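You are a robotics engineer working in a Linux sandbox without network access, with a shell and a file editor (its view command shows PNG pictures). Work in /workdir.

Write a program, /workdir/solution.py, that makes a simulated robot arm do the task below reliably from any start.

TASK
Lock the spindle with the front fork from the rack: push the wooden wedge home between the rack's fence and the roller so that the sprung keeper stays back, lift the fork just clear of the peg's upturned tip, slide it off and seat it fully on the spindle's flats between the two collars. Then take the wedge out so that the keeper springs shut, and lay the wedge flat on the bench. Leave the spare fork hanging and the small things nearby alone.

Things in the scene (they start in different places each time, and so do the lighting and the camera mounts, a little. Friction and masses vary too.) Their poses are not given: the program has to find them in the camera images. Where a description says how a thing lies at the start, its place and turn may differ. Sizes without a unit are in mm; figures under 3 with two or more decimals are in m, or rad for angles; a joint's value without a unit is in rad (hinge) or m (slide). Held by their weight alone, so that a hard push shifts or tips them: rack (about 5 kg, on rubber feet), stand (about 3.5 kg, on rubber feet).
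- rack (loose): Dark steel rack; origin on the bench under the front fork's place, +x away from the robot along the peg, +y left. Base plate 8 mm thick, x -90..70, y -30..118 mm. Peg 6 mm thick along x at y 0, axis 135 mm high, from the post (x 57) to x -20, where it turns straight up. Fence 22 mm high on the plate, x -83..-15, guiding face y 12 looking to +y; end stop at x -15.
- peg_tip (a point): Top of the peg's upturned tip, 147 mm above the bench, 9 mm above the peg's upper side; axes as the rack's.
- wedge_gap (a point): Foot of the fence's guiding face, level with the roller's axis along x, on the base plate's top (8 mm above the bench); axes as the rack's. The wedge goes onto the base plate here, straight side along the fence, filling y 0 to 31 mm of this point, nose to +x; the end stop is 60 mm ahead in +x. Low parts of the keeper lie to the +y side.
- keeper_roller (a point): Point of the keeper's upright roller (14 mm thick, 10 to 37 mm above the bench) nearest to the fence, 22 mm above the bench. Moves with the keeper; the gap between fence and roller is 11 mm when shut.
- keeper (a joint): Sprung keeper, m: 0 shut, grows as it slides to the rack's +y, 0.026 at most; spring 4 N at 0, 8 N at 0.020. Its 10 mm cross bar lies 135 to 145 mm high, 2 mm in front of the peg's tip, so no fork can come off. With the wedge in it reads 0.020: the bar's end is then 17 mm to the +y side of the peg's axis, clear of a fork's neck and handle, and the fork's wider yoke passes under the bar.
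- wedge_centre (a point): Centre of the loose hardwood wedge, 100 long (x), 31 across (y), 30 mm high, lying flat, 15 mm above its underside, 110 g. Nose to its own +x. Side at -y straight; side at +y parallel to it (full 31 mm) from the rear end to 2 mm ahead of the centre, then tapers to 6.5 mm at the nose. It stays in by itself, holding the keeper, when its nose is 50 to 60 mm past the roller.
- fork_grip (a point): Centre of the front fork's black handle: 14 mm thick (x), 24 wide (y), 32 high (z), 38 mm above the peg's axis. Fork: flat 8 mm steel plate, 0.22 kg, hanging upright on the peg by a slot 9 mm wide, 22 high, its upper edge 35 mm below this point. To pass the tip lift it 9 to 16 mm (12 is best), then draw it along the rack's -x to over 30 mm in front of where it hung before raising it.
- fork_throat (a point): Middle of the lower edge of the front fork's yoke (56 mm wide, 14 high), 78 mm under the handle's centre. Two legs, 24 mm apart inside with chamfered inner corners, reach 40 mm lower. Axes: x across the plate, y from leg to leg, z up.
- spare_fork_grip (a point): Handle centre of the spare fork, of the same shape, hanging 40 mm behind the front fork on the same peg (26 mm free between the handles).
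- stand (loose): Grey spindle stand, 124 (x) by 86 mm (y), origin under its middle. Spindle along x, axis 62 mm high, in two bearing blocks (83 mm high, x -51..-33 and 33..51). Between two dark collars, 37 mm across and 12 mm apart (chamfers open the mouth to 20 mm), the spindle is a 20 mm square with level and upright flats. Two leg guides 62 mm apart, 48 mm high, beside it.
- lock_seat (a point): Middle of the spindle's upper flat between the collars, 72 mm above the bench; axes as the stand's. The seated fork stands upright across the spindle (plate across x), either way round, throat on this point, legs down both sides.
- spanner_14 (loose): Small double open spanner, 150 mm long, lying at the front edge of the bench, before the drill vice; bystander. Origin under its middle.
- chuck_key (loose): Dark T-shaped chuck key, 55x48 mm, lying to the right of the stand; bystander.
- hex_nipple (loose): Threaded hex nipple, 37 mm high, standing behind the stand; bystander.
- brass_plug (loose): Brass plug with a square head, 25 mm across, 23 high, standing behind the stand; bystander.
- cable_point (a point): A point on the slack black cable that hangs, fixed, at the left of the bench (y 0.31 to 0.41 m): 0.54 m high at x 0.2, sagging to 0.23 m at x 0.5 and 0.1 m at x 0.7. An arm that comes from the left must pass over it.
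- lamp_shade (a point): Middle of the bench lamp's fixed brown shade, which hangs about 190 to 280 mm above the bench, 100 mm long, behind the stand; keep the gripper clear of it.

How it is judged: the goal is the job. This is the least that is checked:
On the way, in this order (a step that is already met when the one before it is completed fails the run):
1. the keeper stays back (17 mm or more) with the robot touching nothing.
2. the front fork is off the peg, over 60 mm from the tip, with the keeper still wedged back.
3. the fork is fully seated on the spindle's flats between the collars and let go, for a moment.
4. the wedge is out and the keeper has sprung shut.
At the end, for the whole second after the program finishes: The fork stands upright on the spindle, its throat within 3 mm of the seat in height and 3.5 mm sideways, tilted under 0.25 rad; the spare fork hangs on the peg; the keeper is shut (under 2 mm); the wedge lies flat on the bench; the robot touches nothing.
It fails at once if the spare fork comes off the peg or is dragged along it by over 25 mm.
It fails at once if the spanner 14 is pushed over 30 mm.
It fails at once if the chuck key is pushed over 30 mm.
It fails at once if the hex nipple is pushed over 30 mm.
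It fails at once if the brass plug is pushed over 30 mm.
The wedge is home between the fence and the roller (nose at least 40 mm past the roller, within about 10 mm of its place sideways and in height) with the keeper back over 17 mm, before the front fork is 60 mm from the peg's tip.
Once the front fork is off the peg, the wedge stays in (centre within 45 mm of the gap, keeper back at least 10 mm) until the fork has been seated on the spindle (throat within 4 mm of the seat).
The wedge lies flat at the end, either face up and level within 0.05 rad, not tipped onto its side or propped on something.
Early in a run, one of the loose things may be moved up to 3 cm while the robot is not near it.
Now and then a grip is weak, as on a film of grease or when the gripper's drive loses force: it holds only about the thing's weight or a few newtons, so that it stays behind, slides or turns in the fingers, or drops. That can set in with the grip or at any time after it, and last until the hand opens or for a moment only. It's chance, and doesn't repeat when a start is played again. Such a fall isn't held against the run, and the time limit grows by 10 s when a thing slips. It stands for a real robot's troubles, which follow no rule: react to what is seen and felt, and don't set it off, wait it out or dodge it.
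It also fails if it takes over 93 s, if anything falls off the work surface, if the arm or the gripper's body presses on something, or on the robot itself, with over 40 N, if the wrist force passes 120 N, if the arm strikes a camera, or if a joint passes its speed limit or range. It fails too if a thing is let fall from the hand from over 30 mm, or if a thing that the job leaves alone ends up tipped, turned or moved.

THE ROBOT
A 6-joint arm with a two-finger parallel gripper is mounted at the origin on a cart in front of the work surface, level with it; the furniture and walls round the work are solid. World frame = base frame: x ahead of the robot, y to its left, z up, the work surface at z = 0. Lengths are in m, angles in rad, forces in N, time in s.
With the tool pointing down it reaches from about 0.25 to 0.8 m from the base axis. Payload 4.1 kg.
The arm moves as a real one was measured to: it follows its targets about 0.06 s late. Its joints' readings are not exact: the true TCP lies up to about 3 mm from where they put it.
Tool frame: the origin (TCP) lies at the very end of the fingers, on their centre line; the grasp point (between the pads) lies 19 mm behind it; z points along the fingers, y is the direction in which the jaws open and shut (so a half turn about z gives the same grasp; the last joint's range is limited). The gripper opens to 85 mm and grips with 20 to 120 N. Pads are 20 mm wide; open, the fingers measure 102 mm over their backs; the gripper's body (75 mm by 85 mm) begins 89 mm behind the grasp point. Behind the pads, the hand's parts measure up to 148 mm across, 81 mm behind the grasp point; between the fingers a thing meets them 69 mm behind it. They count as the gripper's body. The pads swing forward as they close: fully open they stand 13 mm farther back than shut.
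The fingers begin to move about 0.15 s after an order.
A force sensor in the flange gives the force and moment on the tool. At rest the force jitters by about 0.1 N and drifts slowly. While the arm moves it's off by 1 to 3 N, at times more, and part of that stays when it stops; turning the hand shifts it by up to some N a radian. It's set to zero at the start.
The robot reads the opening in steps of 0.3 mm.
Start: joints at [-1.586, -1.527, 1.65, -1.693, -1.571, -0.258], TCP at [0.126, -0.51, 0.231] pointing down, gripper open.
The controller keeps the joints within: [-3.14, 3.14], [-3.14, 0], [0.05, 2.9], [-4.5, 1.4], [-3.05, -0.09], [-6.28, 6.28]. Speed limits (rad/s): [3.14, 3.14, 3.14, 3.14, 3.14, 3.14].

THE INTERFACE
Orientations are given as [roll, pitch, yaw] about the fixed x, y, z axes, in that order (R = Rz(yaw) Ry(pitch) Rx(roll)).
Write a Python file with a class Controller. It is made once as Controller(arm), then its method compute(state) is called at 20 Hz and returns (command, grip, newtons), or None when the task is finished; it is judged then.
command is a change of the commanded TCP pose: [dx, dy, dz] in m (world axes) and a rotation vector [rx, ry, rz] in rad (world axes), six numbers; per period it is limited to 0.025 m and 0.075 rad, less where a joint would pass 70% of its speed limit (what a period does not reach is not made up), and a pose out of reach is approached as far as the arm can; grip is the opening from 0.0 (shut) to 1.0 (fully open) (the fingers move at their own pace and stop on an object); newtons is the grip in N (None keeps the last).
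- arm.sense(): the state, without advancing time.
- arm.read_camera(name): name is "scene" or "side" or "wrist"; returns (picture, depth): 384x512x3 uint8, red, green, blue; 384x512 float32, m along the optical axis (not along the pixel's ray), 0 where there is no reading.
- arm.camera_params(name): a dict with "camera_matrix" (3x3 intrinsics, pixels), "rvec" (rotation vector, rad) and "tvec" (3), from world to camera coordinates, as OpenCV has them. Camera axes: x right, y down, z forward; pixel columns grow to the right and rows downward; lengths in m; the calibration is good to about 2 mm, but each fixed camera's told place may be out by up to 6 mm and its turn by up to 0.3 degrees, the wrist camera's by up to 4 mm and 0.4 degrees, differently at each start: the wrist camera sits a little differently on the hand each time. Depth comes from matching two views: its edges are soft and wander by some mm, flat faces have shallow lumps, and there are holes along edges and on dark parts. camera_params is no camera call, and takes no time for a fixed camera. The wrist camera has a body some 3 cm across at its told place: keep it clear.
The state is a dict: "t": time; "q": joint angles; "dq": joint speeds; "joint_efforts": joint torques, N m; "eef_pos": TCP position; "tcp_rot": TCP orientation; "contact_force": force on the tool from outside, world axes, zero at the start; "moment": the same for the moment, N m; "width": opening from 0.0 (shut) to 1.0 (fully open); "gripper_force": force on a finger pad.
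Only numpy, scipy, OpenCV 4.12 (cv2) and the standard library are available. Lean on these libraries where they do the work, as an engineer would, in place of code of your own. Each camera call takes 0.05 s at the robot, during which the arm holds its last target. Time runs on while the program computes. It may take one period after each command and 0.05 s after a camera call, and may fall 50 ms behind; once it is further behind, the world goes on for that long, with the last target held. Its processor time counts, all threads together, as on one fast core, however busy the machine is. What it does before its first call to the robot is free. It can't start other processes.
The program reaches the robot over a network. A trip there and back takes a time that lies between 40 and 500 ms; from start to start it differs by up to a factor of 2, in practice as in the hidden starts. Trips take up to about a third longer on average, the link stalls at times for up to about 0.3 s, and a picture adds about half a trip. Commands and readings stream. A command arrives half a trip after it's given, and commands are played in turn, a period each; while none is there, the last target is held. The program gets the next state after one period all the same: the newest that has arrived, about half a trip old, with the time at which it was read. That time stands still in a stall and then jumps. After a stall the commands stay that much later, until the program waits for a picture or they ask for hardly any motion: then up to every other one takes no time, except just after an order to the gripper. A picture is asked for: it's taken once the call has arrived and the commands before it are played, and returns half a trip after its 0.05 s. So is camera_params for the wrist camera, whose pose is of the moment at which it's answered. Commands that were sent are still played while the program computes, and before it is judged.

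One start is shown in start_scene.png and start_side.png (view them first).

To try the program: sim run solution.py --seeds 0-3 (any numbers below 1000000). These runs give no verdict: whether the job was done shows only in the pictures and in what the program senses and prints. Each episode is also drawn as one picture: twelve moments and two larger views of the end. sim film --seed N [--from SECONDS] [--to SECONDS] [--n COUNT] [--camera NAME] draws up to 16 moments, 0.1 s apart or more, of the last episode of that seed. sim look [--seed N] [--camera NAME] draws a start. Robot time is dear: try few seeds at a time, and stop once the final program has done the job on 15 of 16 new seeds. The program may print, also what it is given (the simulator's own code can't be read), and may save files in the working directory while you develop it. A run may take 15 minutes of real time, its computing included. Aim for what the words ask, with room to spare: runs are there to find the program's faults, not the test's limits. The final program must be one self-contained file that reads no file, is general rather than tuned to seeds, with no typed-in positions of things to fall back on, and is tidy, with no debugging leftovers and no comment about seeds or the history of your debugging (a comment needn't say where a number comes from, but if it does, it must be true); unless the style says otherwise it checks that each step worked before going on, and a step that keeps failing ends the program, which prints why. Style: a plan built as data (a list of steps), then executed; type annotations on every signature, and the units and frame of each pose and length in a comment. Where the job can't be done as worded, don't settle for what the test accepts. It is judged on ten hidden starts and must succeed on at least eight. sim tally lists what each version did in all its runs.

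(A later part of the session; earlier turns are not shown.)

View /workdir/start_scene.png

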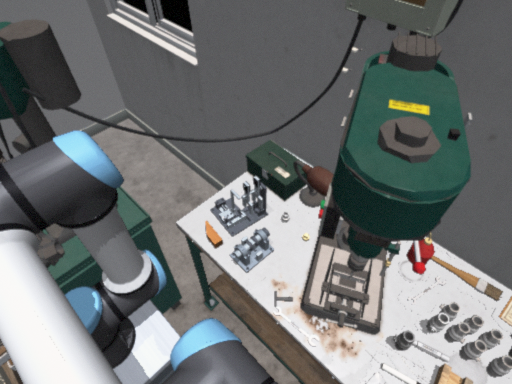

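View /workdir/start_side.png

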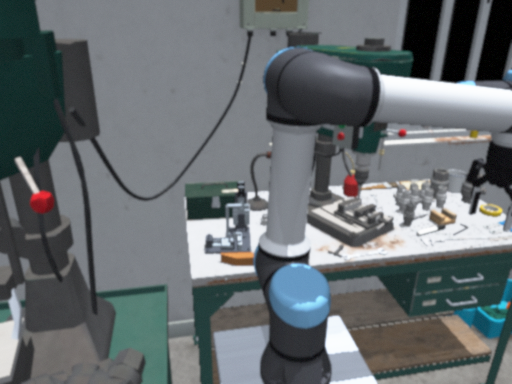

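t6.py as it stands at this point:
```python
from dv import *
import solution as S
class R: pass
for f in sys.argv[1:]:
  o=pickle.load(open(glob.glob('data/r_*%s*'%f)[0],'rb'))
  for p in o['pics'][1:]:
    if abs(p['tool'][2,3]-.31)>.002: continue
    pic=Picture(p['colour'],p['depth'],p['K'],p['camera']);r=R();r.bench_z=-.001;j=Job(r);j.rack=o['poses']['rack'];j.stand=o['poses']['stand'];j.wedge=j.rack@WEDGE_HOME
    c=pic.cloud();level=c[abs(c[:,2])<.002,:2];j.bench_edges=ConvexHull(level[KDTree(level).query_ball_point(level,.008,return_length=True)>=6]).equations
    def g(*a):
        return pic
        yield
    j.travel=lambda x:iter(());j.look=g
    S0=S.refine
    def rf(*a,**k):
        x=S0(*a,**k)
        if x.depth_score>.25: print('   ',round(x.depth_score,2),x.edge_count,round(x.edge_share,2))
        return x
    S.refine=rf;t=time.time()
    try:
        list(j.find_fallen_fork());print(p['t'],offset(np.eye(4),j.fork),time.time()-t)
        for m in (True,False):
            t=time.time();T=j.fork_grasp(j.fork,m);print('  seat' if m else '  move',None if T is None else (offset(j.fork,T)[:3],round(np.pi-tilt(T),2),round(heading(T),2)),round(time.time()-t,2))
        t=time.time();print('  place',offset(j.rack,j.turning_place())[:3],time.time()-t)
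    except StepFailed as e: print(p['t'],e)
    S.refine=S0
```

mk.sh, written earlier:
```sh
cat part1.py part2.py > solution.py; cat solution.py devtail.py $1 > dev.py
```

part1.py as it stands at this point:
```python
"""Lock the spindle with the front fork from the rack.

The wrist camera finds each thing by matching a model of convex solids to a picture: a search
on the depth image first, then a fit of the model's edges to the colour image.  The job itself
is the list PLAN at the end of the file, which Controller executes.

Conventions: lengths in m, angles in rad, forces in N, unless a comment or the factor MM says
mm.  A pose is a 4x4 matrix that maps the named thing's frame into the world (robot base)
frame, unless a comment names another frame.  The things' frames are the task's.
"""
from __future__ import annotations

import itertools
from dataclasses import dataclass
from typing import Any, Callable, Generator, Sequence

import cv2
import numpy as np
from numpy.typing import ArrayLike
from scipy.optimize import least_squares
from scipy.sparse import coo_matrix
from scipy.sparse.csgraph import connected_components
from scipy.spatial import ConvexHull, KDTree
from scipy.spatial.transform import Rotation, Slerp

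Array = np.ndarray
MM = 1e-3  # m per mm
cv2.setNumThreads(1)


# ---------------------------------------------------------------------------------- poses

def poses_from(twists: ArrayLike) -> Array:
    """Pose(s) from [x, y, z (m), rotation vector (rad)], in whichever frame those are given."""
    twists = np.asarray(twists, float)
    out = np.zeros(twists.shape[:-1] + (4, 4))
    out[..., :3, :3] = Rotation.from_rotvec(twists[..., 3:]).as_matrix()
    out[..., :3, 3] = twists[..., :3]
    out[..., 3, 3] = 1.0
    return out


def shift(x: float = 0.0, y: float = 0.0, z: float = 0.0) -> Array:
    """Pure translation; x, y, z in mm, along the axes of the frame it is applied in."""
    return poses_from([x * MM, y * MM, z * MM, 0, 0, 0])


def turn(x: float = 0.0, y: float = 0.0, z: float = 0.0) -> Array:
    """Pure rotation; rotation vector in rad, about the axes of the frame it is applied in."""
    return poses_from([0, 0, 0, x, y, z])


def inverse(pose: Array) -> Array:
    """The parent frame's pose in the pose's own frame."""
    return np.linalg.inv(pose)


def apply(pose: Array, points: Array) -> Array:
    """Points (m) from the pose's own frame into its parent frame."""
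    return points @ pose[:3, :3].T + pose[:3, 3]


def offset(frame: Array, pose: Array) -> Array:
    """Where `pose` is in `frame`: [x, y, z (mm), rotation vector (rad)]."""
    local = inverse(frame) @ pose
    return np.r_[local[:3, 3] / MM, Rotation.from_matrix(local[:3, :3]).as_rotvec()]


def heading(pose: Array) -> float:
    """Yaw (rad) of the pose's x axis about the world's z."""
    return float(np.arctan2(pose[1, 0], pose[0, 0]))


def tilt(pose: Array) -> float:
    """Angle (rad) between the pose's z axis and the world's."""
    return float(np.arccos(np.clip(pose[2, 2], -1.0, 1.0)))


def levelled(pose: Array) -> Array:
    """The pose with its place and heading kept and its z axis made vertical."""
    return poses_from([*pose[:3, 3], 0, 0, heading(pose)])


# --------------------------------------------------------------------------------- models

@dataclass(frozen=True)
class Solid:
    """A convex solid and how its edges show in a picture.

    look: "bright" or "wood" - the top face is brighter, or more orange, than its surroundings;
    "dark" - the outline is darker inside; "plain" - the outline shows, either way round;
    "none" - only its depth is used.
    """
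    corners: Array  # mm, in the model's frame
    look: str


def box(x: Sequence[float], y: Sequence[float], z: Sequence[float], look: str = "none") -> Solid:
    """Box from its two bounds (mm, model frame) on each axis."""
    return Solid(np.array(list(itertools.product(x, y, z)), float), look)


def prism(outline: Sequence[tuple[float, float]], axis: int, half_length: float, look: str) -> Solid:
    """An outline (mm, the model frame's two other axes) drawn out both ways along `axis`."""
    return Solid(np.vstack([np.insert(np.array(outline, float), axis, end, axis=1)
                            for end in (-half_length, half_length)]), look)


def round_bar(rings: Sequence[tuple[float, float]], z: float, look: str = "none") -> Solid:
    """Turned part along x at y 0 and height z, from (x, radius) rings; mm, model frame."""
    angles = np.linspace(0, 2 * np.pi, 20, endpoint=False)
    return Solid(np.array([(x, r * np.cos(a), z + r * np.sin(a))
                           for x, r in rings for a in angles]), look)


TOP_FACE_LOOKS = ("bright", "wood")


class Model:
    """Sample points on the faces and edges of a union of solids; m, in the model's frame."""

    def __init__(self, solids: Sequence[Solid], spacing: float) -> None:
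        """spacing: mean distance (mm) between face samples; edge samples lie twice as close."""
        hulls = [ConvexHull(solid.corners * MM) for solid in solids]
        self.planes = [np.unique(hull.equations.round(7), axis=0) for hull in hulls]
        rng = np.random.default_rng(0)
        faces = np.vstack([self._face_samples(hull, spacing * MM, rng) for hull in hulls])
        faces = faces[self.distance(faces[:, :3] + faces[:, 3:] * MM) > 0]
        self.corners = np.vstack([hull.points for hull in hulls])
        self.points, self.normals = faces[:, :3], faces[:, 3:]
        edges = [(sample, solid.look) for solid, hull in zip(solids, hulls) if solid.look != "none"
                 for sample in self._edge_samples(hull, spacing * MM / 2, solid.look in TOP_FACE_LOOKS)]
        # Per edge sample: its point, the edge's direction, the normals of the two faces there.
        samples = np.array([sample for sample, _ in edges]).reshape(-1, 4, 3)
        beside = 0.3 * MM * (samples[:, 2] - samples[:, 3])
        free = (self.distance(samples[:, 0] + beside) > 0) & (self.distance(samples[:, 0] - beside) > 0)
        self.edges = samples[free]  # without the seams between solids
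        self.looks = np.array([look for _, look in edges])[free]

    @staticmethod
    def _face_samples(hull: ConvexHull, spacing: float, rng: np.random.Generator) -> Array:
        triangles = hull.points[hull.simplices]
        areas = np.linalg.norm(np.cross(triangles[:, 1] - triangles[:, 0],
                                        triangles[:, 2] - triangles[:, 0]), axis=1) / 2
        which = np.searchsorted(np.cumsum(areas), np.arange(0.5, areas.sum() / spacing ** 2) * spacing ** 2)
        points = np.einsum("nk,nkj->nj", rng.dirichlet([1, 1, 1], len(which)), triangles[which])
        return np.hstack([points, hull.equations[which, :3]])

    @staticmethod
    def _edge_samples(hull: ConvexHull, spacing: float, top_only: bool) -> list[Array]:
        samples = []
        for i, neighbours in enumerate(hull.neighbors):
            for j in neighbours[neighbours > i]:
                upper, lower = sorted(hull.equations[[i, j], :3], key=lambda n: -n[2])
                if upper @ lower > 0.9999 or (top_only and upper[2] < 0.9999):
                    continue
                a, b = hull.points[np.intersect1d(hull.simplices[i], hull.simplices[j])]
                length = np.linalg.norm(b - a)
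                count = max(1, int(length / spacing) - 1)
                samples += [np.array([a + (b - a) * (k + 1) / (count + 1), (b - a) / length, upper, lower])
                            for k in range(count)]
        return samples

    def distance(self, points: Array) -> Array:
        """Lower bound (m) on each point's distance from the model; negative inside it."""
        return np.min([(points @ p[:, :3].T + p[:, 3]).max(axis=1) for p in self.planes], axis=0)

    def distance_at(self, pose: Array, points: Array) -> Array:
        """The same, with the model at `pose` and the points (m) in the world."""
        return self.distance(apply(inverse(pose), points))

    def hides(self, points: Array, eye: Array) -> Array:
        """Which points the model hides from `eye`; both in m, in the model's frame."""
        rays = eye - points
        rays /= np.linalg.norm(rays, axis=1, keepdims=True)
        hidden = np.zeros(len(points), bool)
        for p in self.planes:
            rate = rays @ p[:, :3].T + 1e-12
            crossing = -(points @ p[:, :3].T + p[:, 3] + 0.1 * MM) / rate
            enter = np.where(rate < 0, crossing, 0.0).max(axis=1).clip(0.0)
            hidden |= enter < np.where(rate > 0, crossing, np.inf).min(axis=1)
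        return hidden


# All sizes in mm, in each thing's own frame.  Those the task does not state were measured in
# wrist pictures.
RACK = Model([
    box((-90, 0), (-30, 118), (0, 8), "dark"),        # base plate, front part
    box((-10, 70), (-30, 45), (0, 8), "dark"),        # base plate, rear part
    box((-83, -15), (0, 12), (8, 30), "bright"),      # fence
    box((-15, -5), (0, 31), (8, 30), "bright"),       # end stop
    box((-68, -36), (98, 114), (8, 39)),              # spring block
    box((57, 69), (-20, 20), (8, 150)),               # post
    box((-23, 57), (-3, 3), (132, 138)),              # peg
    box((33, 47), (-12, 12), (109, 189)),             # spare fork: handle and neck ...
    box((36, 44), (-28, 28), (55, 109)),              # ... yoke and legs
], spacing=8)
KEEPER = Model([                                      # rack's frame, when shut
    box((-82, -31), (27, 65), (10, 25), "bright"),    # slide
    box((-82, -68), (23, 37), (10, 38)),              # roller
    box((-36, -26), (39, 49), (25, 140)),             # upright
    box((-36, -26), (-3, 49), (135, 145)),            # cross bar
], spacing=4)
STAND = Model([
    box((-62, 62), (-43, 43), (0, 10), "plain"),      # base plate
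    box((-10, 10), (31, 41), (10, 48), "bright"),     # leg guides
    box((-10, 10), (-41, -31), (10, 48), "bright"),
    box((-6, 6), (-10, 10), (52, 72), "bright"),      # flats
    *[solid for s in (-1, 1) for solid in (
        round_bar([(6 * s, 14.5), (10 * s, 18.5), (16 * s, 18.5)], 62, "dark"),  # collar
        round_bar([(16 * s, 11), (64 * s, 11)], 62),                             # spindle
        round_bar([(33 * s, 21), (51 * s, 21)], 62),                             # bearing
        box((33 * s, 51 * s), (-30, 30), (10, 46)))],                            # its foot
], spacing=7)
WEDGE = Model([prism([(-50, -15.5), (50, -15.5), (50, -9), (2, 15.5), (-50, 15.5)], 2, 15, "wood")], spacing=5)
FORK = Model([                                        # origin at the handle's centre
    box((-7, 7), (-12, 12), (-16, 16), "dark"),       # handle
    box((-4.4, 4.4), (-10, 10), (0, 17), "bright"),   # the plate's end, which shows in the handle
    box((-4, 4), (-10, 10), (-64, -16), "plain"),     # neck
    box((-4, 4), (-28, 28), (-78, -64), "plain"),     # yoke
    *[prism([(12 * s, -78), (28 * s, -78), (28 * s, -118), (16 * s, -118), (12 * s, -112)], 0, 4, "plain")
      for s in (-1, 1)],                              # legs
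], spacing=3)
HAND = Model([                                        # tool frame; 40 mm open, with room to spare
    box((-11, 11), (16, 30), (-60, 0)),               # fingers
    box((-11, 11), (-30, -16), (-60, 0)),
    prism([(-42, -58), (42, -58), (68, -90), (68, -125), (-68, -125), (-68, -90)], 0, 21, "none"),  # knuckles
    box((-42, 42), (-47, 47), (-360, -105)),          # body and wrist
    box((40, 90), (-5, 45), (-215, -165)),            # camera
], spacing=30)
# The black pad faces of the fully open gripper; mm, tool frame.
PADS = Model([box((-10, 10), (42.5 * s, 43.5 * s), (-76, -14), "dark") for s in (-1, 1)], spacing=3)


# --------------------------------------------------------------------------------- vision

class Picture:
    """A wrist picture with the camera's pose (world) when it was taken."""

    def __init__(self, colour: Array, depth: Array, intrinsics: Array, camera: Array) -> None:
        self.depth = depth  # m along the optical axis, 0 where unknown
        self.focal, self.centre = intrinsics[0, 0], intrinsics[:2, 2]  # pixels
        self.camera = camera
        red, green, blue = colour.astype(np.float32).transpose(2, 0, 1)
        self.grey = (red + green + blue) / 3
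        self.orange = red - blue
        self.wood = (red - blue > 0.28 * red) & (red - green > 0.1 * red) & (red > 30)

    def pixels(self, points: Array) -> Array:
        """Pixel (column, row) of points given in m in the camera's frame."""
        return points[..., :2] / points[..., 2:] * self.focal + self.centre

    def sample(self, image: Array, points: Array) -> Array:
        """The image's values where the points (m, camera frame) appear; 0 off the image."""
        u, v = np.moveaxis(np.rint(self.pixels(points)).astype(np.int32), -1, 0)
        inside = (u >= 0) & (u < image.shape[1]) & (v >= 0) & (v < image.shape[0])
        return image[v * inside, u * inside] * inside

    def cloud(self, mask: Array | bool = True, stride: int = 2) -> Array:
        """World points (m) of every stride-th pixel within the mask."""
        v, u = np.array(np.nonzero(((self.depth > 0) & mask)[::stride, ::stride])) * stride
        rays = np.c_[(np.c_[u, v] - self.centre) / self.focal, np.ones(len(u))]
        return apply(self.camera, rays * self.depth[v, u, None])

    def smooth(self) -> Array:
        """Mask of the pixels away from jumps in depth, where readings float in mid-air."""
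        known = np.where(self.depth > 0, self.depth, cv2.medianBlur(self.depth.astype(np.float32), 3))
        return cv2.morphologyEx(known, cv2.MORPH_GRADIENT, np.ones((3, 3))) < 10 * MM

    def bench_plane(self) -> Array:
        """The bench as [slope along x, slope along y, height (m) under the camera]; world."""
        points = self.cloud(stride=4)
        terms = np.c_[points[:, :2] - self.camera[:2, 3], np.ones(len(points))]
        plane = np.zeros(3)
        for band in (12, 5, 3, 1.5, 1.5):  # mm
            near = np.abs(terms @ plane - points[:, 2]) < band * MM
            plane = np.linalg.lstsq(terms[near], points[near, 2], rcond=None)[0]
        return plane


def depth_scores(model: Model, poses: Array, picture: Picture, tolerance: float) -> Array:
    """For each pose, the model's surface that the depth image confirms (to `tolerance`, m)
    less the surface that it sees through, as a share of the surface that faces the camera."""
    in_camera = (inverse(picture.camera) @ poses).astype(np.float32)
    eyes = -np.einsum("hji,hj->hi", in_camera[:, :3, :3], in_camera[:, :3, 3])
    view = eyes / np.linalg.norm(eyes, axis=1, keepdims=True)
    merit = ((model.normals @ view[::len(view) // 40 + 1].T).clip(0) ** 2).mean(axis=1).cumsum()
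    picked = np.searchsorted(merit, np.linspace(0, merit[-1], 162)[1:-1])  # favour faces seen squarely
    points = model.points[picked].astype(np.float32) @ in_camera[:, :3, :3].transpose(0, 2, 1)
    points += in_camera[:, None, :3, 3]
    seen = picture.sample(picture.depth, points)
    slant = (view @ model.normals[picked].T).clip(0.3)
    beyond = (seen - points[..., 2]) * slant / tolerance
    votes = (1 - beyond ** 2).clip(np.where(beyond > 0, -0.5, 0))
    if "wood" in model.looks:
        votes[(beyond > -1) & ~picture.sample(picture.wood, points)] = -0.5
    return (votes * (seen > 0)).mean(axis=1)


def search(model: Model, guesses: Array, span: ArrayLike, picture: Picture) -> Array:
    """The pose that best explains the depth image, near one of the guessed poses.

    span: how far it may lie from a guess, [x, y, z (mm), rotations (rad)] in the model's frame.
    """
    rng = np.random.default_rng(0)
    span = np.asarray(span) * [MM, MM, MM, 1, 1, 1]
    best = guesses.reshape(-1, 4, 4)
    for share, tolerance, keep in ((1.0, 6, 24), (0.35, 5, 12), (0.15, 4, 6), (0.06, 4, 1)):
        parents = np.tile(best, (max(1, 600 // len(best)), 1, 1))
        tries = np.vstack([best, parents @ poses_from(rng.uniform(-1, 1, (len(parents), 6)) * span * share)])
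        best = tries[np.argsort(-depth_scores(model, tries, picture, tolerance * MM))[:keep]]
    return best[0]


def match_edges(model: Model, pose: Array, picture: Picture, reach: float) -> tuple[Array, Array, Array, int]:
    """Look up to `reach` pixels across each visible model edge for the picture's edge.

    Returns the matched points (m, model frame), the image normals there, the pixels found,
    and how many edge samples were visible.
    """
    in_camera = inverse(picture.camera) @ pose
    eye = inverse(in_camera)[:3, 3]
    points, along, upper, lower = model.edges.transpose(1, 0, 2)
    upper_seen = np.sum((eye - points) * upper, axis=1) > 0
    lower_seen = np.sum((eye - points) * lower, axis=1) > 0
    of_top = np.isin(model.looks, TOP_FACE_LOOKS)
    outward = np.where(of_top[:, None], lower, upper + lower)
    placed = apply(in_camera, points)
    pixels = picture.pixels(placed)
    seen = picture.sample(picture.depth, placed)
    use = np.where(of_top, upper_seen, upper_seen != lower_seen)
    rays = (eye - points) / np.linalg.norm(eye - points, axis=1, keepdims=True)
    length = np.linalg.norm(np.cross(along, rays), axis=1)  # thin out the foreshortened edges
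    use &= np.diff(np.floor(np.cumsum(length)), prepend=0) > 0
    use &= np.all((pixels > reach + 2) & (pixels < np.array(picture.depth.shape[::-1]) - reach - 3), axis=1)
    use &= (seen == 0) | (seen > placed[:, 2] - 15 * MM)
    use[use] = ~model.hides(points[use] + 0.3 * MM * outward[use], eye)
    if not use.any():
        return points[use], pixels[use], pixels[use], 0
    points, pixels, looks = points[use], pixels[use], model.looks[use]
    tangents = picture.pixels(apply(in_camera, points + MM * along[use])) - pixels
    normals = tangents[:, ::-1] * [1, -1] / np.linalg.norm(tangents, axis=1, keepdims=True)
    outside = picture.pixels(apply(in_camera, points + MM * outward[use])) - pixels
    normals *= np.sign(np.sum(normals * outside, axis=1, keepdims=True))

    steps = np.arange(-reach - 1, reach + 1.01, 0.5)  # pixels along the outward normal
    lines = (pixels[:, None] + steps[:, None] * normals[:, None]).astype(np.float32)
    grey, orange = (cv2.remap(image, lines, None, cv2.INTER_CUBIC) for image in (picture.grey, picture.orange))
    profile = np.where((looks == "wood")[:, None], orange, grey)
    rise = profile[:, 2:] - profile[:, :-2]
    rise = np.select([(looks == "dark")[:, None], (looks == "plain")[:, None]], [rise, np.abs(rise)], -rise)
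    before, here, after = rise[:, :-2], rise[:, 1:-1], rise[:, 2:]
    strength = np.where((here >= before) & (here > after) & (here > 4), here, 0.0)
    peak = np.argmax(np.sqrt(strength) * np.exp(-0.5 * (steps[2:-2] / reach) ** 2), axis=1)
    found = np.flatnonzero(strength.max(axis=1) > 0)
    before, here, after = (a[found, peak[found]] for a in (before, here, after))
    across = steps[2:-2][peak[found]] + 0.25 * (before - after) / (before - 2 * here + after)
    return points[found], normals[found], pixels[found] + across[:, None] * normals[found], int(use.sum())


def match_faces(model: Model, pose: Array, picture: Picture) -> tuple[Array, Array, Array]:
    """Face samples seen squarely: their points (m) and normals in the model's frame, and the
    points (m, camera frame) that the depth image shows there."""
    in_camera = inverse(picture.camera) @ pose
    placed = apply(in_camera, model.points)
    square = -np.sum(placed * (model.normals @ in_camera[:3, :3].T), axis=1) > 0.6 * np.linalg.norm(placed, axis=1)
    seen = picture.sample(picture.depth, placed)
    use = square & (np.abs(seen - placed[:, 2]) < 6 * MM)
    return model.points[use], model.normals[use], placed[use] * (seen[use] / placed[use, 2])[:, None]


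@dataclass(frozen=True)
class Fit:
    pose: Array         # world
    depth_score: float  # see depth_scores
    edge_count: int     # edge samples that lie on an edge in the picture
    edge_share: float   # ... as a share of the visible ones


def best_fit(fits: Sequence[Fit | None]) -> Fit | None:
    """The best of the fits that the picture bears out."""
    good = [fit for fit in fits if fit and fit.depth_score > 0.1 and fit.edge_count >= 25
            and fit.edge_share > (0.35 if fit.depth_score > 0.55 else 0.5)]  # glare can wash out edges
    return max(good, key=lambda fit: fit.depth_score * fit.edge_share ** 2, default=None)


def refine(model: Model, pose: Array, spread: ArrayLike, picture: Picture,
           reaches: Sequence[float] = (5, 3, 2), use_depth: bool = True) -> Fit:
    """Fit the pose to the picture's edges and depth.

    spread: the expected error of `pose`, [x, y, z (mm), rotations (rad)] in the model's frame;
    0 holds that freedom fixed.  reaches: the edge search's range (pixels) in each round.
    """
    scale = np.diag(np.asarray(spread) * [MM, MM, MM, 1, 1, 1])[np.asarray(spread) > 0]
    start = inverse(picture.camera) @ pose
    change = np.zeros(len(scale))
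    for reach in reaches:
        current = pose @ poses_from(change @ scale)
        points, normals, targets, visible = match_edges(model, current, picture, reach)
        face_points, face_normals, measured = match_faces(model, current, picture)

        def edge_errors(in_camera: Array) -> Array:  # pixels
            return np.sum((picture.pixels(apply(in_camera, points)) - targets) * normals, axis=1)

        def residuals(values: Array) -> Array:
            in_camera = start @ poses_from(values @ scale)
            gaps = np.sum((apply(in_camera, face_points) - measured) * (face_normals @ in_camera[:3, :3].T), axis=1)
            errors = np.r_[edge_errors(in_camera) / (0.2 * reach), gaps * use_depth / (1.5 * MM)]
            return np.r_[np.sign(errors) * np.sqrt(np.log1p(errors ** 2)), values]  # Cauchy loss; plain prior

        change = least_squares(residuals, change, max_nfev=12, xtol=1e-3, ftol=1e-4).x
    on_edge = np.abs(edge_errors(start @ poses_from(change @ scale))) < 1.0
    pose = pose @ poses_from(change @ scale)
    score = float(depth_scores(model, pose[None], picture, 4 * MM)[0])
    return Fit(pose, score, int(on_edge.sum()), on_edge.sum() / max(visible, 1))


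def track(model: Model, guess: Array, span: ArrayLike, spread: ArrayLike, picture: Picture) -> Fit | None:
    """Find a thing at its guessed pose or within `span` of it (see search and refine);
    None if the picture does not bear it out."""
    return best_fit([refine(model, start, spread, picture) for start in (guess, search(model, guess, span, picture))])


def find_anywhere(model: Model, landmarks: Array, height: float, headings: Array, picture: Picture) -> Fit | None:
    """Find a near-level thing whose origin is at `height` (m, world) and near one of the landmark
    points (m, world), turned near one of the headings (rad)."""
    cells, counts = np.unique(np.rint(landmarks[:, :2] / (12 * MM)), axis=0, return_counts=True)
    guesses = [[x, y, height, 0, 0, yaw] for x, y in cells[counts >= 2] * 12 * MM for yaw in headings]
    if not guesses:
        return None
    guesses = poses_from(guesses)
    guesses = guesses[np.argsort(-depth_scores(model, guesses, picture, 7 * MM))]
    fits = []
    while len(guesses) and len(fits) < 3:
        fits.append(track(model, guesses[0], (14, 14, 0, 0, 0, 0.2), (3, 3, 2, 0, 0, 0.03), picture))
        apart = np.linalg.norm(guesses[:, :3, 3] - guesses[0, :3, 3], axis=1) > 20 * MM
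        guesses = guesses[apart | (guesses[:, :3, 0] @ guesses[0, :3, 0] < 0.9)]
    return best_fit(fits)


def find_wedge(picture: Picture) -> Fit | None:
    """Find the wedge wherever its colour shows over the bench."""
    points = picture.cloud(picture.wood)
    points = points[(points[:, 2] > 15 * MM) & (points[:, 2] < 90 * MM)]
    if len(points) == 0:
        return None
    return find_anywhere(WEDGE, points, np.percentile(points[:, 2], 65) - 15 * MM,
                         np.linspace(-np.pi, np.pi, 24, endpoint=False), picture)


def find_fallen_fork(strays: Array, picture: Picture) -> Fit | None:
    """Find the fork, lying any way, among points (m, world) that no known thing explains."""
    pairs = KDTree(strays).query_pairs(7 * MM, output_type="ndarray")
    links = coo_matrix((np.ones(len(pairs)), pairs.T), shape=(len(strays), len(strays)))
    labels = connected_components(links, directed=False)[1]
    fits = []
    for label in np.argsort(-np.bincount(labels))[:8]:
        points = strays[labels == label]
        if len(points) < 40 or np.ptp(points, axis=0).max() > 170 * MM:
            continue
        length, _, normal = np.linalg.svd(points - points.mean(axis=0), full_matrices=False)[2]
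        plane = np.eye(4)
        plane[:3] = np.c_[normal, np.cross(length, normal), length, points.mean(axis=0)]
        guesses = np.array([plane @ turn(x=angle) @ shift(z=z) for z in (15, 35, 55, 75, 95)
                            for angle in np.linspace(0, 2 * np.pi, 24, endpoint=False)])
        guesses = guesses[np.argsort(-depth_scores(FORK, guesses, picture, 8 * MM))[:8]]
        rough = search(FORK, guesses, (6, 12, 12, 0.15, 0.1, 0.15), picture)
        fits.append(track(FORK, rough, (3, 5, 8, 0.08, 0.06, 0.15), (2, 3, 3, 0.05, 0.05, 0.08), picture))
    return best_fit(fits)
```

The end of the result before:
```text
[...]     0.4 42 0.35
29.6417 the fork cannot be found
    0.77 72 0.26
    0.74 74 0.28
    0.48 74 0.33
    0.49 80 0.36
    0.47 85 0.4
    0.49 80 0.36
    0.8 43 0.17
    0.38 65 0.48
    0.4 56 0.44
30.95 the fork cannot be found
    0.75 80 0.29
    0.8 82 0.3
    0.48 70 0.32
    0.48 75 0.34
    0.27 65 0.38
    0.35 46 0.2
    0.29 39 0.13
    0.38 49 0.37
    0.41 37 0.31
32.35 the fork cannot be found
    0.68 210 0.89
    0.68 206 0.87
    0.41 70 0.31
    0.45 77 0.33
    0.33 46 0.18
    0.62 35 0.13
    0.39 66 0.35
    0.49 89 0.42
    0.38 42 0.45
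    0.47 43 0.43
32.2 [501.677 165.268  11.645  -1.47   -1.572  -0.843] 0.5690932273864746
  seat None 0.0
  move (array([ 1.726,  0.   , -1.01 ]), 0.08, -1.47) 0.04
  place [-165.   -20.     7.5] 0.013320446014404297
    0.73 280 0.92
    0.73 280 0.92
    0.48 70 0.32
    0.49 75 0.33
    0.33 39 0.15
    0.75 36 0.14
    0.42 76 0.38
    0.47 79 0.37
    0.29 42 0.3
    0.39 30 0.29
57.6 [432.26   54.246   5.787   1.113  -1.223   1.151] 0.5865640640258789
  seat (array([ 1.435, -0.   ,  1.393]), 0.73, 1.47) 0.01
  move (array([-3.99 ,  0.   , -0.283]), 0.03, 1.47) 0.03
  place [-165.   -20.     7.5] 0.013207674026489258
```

```bash
cd /workdir; python3 - <<'E'
s=open('part1.py').read()
def rep(a,b):
    global s
    assert a in s,a
    s=s.replace(a,b)
rep('''        fits.append(track(FORK, rough, (3, 5, 8, 0.08, 0.06, 0.15), (2, 3, 3, 0.05, 0.05, 0.08), picture))
    return best_fit(fits)
''','''        rough = search(FORK, rough, (3, 5, 8, 0.08, 0.06, 0.15), picture)
        fit = refine(FORK, rough, (2, 3, 3, 0.05, 0.05, 0.08), picture)
        explained = FORK.distance_at(fit.pose, points) < 3 * MM
        if fit.depth_score > 0.4 and explained.mean() > 0.65 and explained.sum() > 250:
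            fits.append(fit)
    return max(fits, key=lambda fit: fit.depth_score + fit.edge_share, default=None)
''')
rep("if len(points) < 40 or","if len(points) < 250 or")
rep(" and explained.mean() > 0.65 and explained.sum() > 250:"," and explained.mean() > 0.65:")
open('part1.py','w').write(s)
E
sh mk.sh inj.py; OMP_NUM_THREADS=1 python3 t6.py 2168 2169;  echo '("slide the fork off",1.45,0.35,30)' > inject.txt; sim run dev.py --seeds 14-15 | grep -v drawn; echo '("bring the fork to the stand",0.45,0.35,30)' > inject.txt; sim run dev.py --seeds 16-17| grep -v drawn
```

```text
    0.78 233 0.81
    0.51 74 0.33
26.6583 [661.004 -45.571   5.814   2.159  -0.069   2.227] 0.18580341339111328
  seat None 0.0
  move None 0.05
  place [-165.    20.     7.5] 0.011856317520141602
    0.77 83 0.31
    0.45 72 0.33
28.0667 [ 586.388 -334.197   76.159    0.754    1.01     1.867] 0.17118144035339355
  seat None 0.0
  move None 0.02
  place [-165.    20.     7.5] 0.012471914291381836
    0.7 37 0.13
    0.51 65 0.29
29.6417 [ 585.476 -335.316   75.384   -0.981    0.679   -0.941] 0.1735696792602539
  seat None 0.0
  move None 0.02
  place [-165.    20.     7.5] 0.012478828430175781
    0.74 74 0.28
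    0.49 80 0.36
30.95 [ 586.98  -334.4     75.532    0.785    1.006    1.858] 0.17879271507263184
  seat None 0.0
  move None 0.02
  place [-165.    20.     7.5] 0.012194395065307617
    0.8 82 0.3
    0.48 75 0.34
32.35 the fork cannot be found
    0.68 206 0.87
    0.45 77 0.33
32.2 [501.716 165.28   11.61   -1.47   -1.573  -0.845] 0.16469836235046387
  seat None 0.0
  move (array([ 1.726,  0.   , -1.01 ]), 0.08, -1.47) 0.04
  place [-165.   -20.     7.5] 0.012855768203735352
    0.73 280 0.92
    0.49 75 0.33
57.6 [432.26   54.246   5.787   1.113  -1.223   1.151] 0.16458845138549805
  seat (array([ 1.435, -0.   ,  1.393]), 0.73, 1.47) 0.01
  move (array([-3.99 ,  0.   , -0.283]), 0.03, 1.47) 0.03
  place [-165.   -20.     7.5] 0.01247096061706543
seed 14: ran (38.46 s, 2.98 s of it while the program computed)
  peaks (forces smoothed over 0.04 s; joint_speed as a share of its limit): {'wrist_N': 15.55, 'joint_speed': 0.46}
  printed:
    9.8 s: 'bring the wedge to the gap' failed: it has slipped 11 mm in the fingers
    27.3 s: 'slide the fork off' failed: it has slipped out of the fingers
    30.3 s: 'turn the fallen fork' failed: the hand cannot get at the fork
    34.3 s: 'turn the fallen fork' failed: the hand cannot get at the fork
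    36.7 s: 'turn the fallen fork' failed: the hand cannot get at the fork
    36.7 s: giving up: 'turn the fallen fork' has failed 3 times
    /workdir/data/r_223184_2297.pkl
seed 15: ran (70.25 s, 3.34 s of it while the program computed)
  peaks (forces smoothed over 0.04 s; joint_speed as a share of its limit): {'wrist_N': 14.93, 'joint_speed': 0.47}
  printed:
    10.8 s: 'bring the wedge to the gap' failed: it has slipped 11 mm in the fingers
    28.2 s: 'bring the fork to the stand' failed: it has slipped out of the fingers
    68.5 s: done: the spindle is locked, the keeper is shut and the wedge is on the bench
    /workdir/data/r_223221_2298.pkl
2 run
seed 16: ran (39.59 s, 2.21 s of it while the program computed)
  peaks (forces smoothed over 0.04 s; joint_speed as a share of its limit): {'wrist_N': 88.71, 'joint_speed': 0.47}
  printed:
    10.2 s: 'bring the wedge to the gap' failed: it has slipped 7 mm in the fingers
    29.4 s: 'bring the fork to the stand' failed: the thing in the fingers cannot be made out
    32.0 s: 'seat the fork' failed: the way is blocked (41 N)
    34.9 s: 'seat the fork' failed: the way is blocked (41 N)
    38.0 s: 'seat the fork' failed: the way is blocked (44 N)
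    38.0 s: giving up: 'seat the fork' has failed 3 times
    /workdir/data/r_223285_2346.pkl
seed 17: ran (34.36 s, 2.77 s of it while the program computed)
  peaks (forces smoothed over 0.04 s; joint_speed as a share of its limit): {'wrist_N': 14.7, 'joint_speed': 0.43}
  printed:
    23.0 s: 'bring the fork to the stand' failed: the thing in the fingers cannot be made out
    23.2 s: 'undo bring the fork to the stand' failed: it has slipped out of the fingers
    23.9 s: 'bring the fork to the stand' failed: the thing in the fingers cannot be made out
    26.8 s: 'find the fork' failed: the fork cannot be found
    29.8 s: 'find the fork' failed: the fork cannot be found
    32.7 s: 'find the fork' failed: the fork cannot be found
    32.7 s: giving up: 'find the fork' has failed 3 times
    /workdir/data/r_223270_2347.pkl
2 run
```

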